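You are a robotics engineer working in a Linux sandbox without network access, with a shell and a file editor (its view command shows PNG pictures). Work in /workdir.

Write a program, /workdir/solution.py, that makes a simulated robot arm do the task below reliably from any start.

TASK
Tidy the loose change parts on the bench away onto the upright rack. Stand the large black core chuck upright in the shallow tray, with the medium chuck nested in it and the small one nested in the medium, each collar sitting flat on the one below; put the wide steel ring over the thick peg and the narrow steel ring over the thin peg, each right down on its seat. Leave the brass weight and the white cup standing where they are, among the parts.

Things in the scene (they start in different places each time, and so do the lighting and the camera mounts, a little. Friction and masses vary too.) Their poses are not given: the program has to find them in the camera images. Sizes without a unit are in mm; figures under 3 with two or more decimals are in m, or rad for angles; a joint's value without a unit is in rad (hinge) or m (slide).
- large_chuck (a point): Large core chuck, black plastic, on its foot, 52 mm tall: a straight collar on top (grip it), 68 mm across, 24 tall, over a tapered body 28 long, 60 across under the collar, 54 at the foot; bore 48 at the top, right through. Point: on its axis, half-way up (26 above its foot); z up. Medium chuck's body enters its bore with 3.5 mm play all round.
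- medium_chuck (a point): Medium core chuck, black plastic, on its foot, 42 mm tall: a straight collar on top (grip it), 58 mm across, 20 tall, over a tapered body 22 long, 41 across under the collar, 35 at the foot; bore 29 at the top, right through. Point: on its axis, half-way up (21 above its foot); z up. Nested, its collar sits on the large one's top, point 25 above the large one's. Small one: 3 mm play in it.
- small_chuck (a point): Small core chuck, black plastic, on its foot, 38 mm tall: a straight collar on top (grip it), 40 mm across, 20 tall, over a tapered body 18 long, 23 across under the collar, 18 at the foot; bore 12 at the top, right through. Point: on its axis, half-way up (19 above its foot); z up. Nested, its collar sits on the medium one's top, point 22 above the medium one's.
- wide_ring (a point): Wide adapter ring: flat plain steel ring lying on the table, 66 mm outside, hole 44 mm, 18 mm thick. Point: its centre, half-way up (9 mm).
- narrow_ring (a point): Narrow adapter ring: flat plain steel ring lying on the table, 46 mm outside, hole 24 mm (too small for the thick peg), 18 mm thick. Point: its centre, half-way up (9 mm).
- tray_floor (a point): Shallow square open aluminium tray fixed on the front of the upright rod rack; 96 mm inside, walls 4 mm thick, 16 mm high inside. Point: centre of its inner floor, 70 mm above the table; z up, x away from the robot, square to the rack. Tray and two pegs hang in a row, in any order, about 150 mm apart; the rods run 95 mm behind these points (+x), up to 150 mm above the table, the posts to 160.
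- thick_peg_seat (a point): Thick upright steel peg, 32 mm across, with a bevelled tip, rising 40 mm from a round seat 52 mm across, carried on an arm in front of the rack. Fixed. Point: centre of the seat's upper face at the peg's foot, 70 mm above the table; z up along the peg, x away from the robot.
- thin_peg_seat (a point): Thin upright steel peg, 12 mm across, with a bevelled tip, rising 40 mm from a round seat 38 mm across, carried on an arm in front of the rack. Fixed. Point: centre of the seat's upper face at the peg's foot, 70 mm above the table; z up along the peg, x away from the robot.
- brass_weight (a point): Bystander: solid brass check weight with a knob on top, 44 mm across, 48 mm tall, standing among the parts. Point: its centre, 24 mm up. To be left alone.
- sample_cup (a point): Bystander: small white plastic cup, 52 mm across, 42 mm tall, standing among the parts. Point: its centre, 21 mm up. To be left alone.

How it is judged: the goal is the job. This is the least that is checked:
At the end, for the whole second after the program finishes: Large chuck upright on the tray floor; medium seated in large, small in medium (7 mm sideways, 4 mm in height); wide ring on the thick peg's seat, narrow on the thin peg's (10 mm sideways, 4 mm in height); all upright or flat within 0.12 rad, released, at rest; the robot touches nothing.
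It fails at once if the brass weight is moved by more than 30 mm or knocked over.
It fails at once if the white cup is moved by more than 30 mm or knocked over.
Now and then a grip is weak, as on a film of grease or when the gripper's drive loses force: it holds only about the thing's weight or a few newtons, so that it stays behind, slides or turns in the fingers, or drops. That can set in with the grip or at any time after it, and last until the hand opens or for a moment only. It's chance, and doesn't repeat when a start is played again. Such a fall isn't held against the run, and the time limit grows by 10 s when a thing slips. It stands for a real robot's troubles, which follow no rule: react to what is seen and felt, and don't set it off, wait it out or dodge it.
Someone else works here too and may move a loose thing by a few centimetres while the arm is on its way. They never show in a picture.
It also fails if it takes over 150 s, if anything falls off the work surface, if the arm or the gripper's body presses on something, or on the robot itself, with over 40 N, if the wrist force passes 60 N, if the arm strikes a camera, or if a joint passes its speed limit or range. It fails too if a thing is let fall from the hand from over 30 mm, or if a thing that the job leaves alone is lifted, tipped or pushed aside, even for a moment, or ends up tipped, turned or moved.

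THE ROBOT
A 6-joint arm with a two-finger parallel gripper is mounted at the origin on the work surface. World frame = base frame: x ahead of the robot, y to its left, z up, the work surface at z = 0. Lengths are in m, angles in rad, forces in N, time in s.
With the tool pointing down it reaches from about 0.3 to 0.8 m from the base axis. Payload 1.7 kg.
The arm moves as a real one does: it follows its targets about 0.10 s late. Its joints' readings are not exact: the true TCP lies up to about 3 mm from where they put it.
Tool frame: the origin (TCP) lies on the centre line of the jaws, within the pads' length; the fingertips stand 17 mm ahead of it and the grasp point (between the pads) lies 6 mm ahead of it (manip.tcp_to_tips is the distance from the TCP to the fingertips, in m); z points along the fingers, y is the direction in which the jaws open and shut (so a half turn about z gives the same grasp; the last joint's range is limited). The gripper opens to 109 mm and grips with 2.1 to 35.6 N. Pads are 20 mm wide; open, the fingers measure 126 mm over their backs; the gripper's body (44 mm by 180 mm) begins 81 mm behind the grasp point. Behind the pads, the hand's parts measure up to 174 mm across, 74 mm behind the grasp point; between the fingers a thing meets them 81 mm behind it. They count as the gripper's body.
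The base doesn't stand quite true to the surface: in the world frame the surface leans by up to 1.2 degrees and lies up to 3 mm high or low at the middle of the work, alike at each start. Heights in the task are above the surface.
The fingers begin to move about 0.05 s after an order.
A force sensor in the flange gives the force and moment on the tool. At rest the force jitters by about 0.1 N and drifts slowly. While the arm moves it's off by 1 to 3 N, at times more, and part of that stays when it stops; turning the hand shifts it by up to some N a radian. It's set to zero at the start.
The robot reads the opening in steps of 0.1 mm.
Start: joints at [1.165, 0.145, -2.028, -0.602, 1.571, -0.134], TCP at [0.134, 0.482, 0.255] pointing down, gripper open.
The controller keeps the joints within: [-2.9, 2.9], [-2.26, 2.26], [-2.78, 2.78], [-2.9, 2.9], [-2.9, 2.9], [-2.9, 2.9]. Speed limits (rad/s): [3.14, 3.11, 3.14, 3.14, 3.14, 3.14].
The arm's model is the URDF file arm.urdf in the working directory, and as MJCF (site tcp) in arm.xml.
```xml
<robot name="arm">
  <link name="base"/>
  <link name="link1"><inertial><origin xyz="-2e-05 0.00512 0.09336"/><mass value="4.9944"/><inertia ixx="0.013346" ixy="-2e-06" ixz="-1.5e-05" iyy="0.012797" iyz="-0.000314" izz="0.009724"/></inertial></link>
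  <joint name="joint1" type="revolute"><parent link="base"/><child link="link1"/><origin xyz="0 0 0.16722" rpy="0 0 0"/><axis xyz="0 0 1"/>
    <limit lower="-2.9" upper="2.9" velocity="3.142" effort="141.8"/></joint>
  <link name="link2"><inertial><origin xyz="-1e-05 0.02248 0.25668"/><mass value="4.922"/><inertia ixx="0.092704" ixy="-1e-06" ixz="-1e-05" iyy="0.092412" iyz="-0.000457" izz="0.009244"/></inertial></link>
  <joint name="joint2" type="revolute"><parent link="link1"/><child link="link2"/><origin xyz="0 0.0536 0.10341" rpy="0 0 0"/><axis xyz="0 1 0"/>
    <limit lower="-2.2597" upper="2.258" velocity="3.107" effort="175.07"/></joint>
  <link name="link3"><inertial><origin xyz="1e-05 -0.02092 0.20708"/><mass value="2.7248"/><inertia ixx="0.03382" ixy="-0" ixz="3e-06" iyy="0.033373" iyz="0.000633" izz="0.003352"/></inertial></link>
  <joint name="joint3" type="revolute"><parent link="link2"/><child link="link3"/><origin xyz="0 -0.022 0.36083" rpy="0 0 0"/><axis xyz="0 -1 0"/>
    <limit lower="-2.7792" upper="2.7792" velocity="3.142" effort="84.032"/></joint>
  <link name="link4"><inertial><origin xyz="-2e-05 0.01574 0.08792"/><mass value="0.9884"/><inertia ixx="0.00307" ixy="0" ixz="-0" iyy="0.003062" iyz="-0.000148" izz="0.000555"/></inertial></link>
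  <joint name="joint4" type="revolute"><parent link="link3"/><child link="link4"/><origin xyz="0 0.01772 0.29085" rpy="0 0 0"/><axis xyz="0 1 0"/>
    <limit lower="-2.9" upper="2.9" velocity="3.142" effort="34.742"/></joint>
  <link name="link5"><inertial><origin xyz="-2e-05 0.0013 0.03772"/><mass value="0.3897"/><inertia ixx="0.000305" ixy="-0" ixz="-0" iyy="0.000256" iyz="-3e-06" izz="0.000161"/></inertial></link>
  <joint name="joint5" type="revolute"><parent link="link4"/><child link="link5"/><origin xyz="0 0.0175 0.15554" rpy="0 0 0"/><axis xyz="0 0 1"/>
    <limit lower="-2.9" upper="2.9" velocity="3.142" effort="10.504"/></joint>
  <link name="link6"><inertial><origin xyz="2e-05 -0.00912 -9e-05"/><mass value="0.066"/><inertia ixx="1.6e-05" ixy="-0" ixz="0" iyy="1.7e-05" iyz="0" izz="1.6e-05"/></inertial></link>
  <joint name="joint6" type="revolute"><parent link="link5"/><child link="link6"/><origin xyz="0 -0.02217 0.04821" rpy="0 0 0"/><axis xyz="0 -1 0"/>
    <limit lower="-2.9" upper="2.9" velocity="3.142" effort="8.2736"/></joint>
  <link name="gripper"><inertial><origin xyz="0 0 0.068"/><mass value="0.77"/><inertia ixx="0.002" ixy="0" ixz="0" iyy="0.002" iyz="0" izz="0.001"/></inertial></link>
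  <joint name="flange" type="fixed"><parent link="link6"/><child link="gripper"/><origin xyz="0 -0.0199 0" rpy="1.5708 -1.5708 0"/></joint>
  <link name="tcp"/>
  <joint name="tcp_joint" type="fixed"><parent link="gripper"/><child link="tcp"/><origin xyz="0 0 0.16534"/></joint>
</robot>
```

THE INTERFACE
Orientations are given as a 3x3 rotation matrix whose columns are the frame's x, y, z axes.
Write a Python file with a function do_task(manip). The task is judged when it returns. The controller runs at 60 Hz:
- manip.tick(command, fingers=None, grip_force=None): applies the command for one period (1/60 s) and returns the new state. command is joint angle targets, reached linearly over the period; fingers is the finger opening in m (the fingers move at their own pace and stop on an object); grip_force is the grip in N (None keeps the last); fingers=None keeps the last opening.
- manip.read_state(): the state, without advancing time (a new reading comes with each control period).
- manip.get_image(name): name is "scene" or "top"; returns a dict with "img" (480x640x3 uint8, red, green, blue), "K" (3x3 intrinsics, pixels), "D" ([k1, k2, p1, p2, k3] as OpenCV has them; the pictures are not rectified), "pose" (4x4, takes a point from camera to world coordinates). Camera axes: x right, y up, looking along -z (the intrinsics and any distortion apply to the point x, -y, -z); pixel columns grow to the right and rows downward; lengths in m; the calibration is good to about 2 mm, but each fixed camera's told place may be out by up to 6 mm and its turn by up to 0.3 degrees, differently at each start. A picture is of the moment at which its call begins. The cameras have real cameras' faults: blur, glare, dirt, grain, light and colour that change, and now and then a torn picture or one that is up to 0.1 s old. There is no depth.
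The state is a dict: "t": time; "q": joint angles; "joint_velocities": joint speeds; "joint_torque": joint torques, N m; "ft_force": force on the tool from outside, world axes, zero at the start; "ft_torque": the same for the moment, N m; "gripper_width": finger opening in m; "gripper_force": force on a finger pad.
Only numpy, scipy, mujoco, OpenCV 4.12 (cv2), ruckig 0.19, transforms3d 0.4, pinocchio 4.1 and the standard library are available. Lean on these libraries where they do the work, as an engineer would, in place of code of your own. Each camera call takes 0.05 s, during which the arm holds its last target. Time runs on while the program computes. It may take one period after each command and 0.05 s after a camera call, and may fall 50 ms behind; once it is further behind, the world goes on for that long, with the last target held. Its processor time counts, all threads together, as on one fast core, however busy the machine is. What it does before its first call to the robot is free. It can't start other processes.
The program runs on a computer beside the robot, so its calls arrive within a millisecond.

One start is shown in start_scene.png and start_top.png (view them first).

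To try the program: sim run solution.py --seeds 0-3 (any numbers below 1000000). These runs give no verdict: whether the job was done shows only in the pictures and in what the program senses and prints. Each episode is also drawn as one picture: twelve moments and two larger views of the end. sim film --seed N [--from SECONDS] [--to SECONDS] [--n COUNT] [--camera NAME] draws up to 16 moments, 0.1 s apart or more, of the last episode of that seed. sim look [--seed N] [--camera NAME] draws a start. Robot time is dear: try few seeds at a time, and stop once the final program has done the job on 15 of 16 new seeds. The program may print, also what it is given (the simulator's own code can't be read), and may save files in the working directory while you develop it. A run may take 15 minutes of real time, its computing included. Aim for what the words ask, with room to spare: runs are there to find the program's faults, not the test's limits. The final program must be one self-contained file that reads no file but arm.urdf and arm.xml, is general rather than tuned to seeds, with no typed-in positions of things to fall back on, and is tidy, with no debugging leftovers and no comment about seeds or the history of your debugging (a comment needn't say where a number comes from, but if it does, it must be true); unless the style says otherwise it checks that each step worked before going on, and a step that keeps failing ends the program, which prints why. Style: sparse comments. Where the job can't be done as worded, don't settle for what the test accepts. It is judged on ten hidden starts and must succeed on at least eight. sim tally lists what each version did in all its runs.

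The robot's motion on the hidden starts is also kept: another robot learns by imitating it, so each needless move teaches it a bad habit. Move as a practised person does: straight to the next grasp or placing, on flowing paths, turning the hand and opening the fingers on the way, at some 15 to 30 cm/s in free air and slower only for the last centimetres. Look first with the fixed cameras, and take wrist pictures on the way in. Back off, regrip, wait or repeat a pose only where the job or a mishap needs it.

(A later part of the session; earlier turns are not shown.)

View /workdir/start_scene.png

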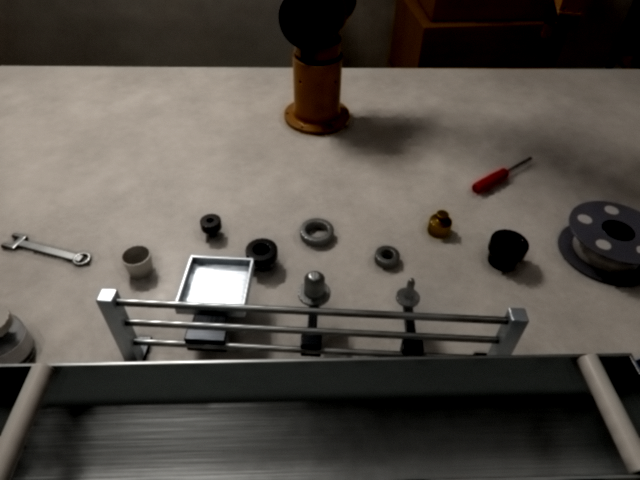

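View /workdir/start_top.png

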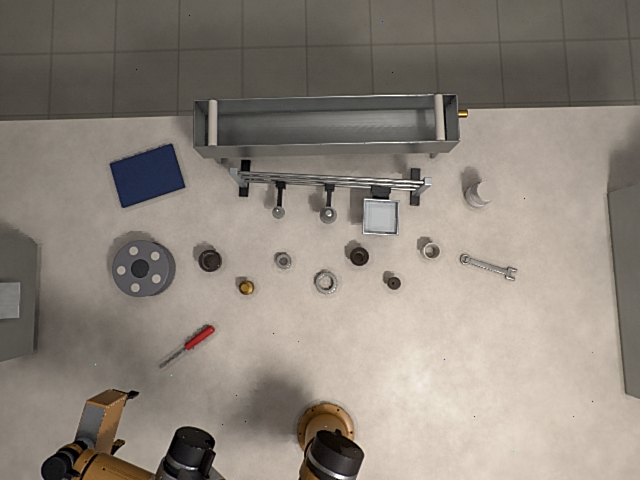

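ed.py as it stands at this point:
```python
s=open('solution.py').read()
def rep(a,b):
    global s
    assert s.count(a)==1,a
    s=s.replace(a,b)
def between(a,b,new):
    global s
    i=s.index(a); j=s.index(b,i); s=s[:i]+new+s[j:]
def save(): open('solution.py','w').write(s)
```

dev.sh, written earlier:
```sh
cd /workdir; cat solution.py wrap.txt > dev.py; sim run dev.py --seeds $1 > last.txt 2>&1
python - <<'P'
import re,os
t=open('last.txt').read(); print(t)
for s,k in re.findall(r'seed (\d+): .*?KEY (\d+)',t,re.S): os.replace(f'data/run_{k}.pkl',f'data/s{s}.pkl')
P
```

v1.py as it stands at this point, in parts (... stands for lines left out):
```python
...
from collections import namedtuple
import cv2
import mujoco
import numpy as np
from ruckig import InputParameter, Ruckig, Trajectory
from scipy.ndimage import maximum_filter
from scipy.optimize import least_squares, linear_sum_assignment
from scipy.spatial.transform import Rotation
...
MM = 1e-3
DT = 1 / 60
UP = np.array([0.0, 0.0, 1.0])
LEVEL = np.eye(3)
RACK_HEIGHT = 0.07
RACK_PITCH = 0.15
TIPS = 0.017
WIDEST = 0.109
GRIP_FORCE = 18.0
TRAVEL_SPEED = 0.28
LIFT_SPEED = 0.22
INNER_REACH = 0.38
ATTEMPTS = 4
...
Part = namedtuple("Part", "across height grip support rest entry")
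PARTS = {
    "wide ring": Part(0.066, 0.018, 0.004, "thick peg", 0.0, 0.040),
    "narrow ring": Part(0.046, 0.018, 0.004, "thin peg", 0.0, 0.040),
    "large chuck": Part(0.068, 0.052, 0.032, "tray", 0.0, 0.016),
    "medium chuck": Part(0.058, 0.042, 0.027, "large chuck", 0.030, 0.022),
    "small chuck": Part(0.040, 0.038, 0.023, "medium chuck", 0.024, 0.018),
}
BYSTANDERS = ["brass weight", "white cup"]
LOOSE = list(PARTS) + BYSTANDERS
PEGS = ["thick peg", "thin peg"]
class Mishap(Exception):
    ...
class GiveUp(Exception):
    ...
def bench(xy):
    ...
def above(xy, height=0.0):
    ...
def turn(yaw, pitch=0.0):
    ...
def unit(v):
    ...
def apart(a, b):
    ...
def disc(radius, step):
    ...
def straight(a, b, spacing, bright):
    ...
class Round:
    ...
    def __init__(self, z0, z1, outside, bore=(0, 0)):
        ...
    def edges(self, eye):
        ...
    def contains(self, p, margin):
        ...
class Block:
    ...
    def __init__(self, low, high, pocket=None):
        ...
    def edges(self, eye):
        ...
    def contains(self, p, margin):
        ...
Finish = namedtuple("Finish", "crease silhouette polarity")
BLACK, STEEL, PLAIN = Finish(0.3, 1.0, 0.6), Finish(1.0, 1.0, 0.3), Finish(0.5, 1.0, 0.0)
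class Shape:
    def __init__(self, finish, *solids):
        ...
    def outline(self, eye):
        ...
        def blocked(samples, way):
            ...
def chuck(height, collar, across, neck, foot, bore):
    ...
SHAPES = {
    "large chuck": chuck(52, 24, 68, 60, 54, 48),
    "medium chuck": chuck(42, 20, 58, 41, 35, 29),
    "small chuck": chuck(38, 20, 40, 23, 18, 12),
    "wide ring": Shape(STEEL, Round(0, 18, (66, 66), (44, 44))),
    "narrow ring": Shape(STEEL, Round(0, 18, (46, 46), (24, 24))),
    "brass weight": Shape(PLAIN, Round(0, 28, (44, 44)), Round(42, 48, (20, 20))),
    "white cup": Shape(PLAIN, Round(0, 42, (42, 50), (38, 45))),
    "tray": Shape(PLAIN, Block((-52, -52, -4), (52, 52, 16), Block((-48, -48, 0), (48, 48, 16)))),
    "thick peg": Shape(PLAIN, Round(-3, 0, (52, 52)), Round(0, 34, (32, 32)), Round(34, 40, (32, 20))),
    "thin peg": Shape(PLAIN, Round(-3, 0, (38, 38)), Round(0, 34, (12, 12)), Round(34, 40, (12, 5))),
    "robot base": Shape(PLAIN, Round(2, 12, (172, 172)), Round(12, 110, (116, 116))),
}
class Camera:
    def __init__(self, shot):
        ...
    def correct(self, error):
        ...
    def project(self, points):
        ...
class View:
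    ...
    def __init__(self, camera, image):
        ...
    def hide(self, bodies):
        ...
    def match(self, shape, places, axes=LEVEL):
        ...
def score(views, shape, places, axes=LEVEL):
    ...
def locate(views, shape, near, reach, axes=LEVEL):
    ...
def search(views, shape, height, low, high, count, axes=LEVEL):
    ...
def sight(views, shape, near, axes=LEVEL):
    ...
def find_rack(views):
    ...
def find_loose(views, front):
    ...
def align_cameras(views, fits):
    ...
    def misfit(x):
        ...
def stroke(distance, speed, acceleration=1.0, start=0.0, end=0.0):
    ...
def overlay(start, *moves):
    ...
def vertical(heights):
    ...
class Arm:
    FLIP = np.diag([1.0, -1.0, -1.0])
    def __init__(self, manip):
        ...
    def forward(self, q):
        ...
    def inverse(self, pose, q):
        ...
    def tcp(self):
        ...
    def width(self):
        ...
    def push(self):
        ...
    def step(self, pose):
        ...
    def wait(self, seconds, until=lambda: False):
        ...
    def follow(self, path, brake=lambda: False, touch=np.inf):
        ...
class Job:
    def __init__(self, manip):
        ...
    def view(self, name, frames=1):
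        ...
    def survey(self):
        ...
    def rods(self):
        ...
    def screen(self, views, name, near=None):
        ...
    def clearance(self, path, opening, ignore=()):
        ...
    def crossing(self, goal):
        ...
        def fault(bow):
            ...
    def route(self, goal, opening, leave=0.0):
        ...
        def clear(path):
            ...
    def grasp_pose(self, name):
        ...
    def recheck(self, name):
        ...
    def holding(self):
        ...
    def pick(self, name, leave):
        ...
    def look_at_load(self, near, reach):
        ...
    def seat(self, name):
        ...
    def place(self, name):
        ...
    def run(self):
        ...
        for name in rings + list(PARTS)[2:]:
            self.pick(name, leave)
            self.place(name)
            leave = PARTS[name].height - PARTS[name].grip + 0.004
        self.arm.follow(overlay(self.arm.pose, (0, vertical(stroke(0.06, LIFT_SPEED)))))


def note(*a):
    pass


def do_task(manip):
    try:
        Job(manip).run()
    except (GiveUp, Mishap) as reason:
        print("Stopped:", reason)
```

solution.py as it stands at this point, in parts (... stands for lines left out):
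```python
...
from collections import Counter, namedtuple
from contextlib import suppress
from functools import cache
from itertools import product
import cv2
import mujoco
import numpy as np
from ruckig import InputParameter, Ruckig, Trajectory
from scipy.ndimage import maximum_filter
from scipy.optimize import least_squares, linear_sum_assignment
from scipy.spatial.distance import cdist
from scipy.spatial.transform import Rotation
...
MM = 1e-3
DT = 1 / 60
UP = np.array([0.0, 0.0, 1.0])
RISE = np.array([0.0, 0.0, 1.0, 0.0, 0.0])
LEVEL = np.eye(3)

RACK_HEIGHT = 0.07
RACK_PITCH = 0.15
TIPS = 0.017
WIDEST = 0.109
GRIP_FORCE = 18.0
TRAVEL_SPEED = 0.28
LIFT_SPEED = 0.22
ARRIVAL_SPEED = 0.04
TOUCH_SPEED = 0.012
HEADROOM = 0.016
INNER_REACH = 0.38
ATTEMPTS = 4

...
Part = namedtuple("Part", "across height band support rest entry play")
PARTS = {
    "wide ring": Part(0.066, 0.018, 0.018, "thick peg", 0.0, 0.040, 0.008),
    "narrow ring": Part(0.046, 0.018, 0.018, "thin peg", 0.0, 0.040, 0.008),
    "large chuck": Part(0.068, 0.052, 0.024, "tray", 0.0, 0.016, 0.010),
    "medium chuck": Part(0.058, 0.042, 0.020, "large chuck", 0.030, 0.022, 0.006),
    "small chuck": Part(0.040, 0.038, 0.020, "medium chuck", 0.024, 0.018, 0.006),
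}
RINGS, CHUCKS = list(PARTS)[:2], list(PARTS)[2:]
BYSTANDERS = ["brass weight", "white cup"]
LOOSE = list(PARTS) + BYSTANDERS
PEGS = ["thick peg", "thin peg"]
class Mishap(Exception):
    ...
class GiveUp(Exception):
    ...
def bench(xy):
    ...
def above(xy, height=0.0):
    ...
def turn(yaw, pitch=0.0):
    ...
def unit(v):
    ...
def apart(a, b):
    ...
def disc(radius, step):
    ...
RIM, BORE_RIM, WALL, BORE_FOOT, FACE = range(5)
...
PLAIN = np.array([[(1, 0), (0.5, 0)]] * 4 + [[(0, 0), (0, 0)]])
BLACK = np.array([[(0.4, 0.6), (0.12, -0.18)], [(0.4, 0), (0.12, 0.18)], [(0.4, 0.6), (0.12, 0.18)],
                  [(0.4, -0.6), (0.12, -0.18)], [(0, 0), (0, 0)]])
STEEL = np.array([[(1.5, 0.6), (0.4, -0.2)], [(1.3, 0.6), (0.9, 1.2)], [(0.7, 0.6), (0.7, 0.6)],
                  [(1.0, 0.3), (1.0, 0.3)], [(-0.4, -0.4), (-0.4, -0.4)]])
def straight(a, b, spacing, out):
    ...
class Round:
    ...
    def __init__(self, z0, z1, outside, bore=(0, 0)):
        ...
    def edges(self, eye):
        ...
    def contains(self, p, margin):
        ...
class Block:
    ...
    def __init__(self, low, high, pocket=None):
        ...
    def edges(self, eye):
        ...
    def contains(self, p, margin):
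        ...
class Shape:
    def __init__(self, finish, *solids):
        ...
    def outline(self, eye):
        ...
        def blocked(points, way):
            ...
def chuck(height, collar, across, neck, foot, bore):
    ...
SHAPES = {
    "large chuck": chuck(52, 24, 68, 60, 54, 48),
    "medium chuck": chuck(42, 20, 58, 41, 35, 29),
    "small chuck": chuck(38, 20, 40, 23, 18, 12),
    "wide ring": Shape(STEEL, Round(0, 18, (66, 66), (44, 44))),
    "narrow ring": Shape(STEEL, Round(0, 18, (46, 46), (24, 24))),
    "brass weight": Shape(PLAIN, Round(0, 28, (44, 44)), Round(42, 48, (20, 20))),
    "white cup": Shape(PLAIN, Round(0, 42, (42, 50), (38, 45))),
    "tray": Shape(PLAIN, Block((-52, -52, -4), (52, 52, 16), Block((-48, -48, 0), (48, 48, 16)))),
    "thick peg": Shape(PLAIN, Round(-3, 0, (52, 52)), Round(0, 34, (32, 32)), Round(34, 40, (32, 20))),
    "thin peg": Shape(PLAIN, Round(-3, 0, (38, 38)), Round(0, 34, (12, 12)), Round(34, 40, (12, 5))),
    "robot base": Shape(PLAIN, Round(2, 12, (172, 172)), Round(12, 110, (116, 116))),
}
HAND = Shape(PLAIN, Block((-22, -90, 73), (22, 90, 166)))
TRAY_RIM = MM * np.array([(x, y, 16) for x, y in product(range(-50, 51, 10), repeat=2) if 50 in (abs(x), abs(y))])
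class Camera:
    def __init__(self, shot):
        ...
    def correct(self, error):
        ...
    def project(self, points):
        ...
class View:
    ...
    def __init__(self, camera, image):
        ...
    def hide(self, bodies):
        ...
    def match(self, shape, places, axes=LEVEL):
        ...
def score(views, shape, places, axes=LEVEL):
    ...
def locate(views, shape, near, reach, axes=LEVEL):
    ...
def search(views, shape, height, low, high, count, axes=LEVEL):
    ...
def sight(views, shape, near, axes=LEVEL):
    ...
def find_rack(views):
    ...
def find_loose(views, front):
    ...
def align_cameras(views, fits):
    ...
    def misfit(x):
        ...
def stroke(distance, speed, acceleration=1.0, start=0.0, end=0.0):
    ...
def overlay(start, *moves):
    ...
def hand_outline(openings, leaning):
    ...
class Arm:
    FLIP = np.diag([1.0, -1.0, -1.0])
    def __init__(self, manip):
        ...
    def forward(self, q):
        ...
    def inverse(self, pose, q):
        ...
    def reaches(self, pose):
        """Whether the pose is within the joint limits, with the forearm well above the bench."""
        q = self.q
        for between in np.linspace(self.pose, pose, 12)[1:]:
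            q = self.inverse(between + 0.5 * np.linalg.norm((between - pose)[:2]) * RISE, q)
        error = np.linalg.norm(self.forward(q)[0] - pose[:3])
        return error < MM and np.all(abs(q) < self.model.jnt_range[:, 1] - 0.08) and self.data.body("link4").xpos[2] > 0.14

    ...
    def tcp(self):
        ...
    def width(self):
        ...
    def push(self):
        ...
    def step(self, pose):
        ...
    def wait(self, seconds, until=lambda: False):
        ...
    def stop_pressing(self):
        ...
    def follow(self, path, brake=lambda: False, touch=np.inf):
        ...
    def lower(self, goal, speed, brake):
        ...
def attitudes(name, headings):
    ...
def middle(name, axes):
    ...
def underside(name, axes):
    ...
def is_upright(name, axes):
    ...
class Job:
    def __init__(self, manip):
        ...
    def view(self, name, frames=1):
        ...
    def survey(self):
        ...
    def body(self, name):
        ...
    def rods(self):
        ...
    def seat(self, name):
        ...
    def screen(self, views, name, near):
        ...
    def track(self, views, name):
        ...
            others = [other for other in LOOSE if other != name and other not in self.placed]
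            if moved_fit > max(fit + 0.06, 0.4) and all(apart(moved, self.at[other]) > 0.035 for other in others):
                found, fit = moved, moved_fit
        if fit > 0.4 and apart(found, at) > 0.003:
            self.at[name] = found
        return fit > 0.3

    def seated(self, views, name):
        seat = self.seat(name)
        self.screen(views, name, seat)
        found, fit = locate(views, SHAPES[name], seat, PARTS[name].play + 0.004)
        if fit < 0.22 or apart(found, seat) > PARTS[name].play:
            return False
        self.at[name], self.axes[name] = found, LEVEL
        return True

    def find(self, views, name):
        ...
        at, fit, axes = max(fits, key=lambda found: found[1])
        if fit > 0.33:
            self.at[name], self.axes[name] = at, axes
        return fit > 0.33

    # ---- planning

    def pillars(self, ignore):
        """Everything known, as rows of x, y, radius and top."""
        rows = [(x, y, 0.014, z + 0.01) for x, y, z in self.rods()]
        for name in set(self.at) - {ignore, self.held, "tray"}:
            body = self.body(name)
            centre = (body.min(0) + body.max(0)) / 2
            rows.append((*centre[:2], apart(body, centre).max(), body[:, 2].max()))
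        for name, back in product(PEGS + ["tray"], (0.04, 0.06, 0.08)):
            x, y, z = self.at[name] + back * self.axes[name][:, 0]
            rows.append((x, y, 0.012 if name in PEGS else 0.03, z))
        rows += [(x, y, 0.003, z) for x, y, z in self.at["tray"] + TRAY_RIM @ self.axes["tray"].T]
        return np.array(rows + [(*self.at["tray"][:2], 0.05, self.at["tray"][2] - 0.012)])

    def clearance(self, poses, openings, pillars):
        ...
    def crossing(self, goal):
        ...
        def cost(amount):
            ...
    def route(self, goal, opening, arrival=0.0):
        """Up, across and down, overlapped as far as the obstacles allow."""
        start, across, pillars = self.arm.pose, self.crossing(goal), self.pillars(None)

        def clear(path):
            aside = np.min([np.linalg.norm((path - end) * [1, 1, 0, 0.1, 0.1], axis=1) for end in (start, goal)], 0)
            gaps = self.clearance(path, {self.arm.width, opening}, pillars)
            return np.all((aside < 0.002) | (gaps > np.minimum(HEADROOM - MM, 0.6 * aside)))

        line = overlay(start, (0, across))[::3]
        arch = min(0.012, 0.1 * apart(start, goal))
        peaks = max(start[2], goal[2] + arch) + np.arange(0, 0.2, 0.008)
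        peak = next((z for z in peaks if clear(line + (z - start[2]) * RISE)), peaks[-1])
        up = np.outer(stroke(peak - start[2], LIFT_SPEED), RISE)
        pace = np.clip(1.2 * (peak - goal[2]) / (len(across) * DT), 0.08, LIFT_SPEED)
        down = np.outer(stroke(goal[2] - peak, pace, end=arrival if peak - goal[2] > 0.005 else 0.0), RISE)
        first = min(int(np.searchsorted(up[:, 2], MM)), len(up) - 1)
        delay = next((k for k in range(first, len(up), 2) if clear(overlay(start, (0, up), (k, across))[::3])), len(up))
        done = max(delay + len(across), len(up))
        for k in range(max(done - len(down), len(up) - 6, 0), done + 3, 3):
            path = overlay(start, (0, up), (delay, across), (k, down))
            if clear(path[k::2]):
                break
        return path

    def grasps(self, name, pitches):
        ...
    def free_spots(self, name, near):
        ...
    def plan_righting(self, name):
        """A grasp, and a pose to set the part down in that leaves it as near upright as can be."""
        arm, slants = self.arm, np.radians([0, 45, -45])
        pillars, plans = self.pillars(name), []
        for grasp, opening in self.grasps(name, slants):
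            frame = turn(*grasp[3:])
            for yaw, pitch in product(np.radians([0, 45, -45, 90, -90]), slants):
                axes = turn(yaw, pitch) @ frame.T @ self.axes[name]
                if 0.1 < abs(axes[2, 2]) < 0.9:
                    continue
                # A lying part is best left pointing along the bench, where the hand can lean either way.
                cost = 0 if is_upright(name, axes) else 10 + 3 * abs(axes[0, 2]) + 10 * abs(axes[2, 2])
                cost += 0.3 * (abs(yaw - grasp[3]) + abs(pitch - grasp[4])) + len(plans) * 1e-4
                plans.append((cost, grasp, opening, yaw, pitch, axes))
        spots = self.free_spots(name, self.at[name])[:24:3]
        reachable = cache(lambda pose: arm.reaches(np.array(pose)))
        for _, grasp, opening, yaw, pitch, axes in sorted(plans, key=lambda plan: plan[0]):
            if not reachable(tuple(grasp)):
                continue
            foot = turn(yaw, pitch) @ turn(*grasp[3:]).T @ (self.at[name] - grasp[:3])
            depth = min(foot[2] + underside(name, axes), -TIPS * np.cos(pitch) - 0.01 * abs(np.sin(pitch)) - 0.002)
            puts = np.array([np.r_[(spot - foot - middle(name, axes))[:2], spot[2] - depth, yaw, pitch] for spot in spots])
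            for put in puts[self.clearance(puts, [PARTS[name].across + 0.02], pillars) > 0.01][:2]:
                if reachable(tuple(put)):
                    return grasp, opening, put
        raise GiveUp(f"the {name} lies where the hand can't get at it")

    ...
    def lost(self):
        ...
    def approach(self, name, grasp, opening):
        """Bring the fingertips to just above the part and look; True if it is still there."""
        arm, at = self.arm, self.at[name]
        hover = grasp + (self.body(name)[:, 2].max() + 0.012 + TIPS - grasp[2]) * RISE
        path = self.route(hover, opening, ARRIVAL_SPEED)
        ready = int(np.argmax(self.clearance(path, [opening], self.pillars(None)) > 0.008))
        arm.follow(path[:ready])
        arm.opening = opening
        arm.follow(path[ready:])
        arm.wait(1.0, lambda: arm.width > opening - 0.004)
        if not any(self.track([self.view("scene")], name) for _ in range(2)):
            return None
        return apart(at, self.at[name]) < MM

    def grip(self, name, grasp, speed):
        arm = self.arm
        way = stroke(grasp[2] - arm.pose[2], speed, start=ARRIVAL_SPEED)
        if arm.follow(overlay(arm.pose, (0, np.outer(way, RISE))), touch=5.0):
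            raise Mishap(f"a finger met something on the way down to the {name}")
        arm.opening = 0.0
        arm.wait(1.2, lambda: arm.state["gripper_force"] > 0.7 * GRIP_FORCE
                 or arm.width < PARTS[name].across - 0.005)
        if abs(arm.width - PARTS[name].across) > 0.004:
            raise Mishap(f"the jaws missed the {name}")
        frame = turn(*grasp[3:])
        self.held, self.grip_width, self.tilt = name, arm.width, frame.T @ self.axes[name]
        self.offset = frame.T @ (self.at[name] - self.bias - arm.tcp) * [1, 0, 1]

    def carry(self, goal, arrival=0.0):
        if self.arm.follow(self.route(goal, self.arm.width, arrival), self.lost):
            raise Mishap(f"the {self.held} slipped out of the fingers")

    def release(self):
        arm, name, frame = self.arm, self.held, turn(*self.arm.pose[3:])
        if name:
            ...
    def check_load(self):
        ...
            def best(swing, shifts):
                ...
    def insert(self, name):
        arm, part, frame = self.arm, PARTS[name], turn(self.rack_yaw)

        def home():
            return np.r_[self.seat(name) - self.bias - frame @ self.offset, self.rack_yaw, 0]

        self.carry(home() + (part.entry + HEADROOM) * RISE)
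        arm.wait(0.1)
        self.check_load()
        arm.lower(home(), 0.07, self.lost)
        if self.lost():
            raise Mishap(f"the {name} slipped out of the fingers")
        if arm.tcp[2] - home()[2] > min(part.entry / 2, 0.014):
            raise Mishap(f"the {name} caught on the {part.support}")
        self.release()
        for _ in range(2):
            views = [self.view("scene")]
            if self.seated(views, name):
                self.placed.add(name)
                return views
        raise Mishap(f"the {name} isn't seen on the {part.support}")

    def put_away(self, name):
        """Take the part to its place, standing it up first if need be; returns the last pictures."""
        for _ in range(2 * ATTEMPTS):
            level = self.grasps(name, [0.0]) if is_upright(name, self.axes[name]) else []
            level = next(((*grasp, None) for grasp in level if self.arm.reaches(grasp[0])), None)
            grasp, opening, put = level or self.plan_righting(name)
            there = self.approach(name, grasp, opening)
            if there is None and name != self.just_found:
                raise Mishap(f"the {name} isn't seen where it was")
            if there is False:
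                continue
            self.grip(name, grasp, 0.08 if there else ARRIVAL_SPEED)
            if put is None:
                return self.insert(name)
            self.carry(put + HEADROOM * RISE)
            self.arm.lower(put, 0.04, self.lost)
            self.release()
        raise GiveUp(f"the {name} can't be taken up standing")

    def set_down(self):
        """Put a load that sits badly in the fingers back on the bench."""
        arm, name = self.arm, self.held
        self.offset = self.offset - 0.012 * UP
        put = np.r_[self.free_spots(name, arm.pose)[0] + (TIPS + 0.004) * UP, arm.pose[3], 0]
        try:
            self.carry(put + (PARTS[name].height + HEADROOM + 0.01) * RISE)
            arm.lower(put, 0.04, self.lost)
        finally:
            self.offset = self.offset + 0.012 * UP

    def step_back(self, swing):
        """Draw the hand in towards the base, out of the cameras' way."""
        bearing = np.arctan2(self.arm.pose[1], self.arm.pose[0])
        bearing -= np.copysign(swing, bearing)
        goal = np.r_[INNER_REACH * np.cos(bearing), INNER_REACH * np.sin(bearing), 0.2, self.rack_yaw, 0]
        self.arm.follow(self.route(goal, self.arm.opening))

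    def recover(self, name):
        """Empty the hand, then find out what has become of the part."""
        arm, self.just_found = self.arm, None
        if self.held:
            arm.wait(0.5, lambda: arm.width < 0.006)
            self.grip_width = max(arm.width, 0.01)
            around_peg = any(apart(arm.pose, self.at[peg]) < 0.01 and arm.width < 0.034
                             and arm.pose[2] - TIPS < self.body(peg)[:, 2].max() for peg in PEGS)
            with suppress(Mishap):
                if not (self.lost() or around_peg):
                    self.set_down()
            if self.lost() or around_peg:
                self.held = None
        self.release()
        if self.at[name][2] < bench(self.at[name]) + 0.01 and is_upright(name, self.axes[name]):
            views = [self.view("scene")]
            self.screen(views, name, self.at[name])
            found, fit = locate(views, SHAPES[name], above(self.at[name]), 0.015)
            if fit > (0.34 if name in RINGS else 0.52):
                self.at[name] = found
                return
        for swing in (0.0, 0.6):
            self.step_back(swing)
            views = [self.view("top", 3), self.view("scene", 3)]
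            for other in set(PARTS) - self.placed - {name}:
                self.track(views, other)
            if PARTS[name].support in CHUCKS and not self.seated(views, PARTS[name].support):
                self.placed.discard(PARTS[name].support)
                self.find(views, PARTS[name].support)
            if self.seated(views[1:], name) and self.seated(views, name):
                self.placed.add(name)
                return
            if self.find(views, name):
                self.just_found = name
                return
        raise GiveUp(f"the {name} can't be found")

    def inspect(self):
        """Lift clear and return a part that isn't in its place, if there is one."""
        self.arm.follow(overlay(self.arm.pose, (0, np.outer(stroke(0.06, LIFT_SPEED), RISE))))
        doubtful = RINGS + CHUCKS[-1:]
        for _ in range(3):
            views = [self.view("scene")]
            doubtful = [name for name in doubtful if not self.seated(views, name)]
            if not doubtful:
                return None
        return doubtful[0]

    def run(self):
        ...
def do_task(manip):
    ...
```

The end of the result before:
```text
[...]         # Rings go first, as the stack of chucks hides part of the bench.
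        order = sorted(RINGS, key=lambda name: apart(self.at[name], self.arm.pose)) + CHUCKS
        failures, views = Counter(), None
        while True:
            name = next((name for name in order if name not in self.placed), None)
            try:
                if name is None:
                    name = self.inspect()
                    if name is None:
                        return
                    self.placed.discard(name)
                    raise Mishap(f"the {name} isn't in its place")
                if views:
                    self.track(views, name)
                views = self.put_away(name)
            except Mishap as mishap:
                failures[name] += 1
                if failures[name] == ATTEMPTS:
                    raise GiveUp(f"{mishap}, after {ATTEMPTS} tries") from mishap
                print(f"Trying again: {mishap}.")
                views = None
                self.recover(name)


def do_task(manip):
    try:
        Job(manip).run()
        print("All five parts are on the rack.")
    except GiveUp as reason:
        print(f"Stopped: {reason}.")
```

```bash
cd /workdir; sed -i "s/solution.py/notes_version.py/g" ed.py; cat >> ed.py <<'E'
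def publish():
    import re
    save(); open('solution.py','w').write(re.sub(r'(?m)^ +note\(.*\n','',s).replace("def note(*a):\n    pass\n\n\n",""))
E
python - <<'E'
from ed import rep,between,publish
rep("TRAVEL_SPEED = 0.28\nLIFT_SPEED = 0.22","TRAVEL_SPEED = 0.245\nLIFT_SPEED = 0.18")
rep('''    def pillars(self, ignore):
        """Everything known, as rows of x, y, radius and top."""''','''    def pillars(self, ignore=None, slack=0.0):
        """Everything known, as rows of x, y, radius and top; slack widens the parts someone may have moved."""''')
rep("            rows.append((*centre[:2], apart(body, centre).max(), body[:, 2].max()))","            loose = name in PARTS and name not in self.placed\n            rows.append((*centre[:2], apart(body, centre).max() + slack * loose, body[:, 2].max()))")
rep("self.crossing(goal), self.pillars(None)","self.crossing(goal), self.pillars(slack=0.025)")
rep("self.pillars(None))","self.pillars())")
rep("def seated(self, views, name):","def seated(self, views, name, enough=0.22):")
rep("if fit < 0.22 or","if fit < enough or")
between("        for swing in (0.0, 0.6):","    def inspect",'''        support = PARTS[name].support
        for swing in (0.0, 0.6):
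            self.step_back(swing)
            views = [self.view("top", 3), self.view("scene", 3)]
            for other in set(PARTS) - self.placed - {name}:
                self.track(views, other)
            if not self.seated(views, name, 0.3) and self.find(views, name):
                self.just_found = name
                if support in CHUCKS and not self.seated(views, support):
                    self.placed.discard(support)
                    self.find(views, support)
                return
            if self.seated(views, name):
                self.placed.add(name)
                return
        raise GiveUp(f"the {name} can't be found")

''')
rep('"""Bring the fingertips to just above the part and look; True if it is still there."""','"""Come to just above the part and look: True if it is there, False if it has moved, None if unseen."""')
rep("        self.offset = self.offset - 0.012 * UP\n        put","        sag = 0.012 * UP\n        self.offset = self.offset - sag\n        put")
rep("self.offset = self.offset + 0.012 * UP","self.offset = self.offset + sag")
rep("""    def recover(self, name):
        \"\"\"Empty the hand, then find out what has become of the part.\"\"\"
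        arm, self.just_found = self.arm, None
""","""    def empty_hand(self):
        arm = self.arm
""")
rep("""        self.release()
        if self.at[name][2] <""","""        self.release()

    def recover(self, name):
        \"\"\"Let go safely, then find out what has become of the part.\"\"\"
        self.empty_hand()
        self.just_found = None
        if self.at[name][2] <""")
rep("""        error = np.linalg.norm(self.forward(q)[0] - pose[:3])
        return error < MM and np.all(abs(q) < self.model.jnt_range[:, 1] - 0.08) and self.data.body("link4").xpos[2] > 0.14
""","""        return (np.linalg.norm(self.forward(q)[0] - pose[:3]) < MM and self.data.body("link4").xpos[2] > 0.14
                and np.all(abs(q) < self.model.jnt_range[:, 1] - 0.08))
""")
rep("""            puts = np.array([np.r_[(spot - foot - middle(name, axes))[:2], spot[2] - depth, yaw, pitch] for spot in spots])
""","""            centre = foot + middle(name, axes)
            puts = np.array([[x - centre[0], y - centre[1], z - depth, yaw, pitch] for x, y, z in spots])
""")
rep("""    def carry(self, goal, arrival=0.0):
        if self.arm.follow(self.route(goal, self.arm.width, arrival), self.lost):""","""    def carry(self, goal):
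        if self.arm.follow(self.route(goal, self.arm.width), self.lost):""")
rep("""        arm.wait(1.2, lambda: arm.state["gripper_force"] > 0.7 * GRIP_FORCE
                 or arm.width < PARTS[name].across - 0.005)
""","""        arm.wait(0.8, lambda: arm.width < PARTS[name].across + 0.003)
        arm.wait(0.15, lambda: arm.state["gripper_force"] > 0.7 * GRIP_FORCE)
""")
rep("""        if abs(arm.width - PARTS[name].across) > 0.004:""","""        if abs(arm.width - PARTS[name].across) > 0.004:""")
publish()
E
awk 'length>120{print FILENAME": "FNR": "length}' solution.py; grep -n "note\|TRAVEL_SPEED =" solution.py
bash dev.sh 26-27 "[('wide ring',0.9,'open',0.15),('medium chuck',0.55,'open',0.15)]" | grep -v -e KEY -e "track" | cut -c1-250
```

```text
33:TRAVEL_SPEED = 0.245
seed 26: ran (22.98 s, 3.87 s of it while the program computed)
  peaks (forces smoothed over 0.04 s; joint_speed as a share of its limit): {'wrist_N': 4.01, 'joint_speed': 0.39}
  printed:
    0.00 #5 survey [0.55, 0.58, 0.62, 0.49, 0.34, 0.69, 0.61, 0.68, 0.68, 0.6]
    0.00 #5 plan narrow ring [522.1 100.8  19.5  43.6   0. ] 0.082 None
    Trying again: the narrow ring isn't seen where it was.
    4.31 #8 left 0.1972 [-0.8  1.6  0. ]
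    5.86 #14 seated narrow ring 0.1077 [ 3.2 -6.4 -0.1]
    5.86 #14 find narrow ring 0.4093 [521.2 100.6  -2. ] [   0.    0. 1000.]
    5.86 #14 plan narrow ring [521.2 100.6  19.5  43.6   0. ] 0.082 None
    9.67 #16 gripped narrow ring 0.046 [  0.2   0.  -21. ] 18.0555
    11.22 #17 hover 0.5786 [-0.4  3.2  0. ] 0.4092 [2.  0.1 0. ] 0.4202 0.0 [-0. -0. -2.]
    12.63 #17 touch -0.0001 0.046
    12.78 #18 seated narrow ring 0.6407 [ 3.2  0.  -0. ]
    12.78 #18 plan wide ring [ 522.8 -101.9   18.    43.6    0. ] 0.102 None
    15.18 #19 gripped wide ring 0.0644 [  0.7   3.2 -20.4] 17.9703
    16.08 #19 INJECT ('wide ring', 0.9, 'open', 0.15) [ 584.5 -145.2  135.8]
    Trying again: the wide ring slipped out of the fingers.
    17.00 #20 left 0.0133 [13.2  8.4 -0. ]
    18.72 #26 seated wide ring 0.1318 [-6.4 -3.2  0. ]
    18.72 #26 find wide ring 0.403 [ 615.4 -160.    -4.7] [   0.    0. 1000.]
    Stopped: the wide ring lies where the hand can't get at it.
seed 27: ran (18.57 s, 2.81 s of it while the program computed)
  peaks (forces smoothed over 0.04 s; joint_speed as a share of its limit): {'wrist_N': 3.95, 'joint_speed': 0.27}; upsets: ['chuck_large was moved 32 mm at 2.8 s']
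  printed:
    0.00 #5 survey [0.52, 0.55, 0.52, 0.56, 0.58, 0.51, 0.65, 0.75, 0.65, 0.49]
    0.00 #5 plan narrow ring [449.6 229.2  21.   52.3   0. ] 0.082 None
    4.27 #6 gripped narrow ring 0.0448 [  0.3   0.5 -20.5] 18.8292
    6.63 #7 hover 0.46 [-0.4  2.4  0. ] 0.3157 [0.5 0.  0. ] 0.32 0.0 [-0. -0. -0.]
    8.05 #7 touch 0.0 0.0448
    8.20 #8 seated narrow ring 0.5007 [0.  0.4 0. ]
    8.20 #8 plan wide ring [ 443.5 -210.4   17.7   52.3    0. ] 0.102 None
    10.88 #9 gripped wide ring 0.0642 [  0.8   2.5 -20.3] 17.9889
    11.78 #9 INJECT ('wide ring', 0.9, 'open', 0.15) [ 514.8 -130.8  134.3]
    Trying again: the wide ring slipped out of the fingers.
    12.72 #10 left 0.0021 [-1.2 14.4  0.1]
    14.15 #16 seated wide ring 0.095 [-10.   -4.4   0. ]
    14.15 #16 find wide ring 0.384 [633.   -5.2  -3.6] [   0.    0. 1000.]
    Stopped: the wide ring lies where the hand can't get at it.
seed 26 drawn, picture: /workdir/pics/film_89_26.png
seed 27 drawn, picture: /workdir/pics/film_89_27.png
2 run
```

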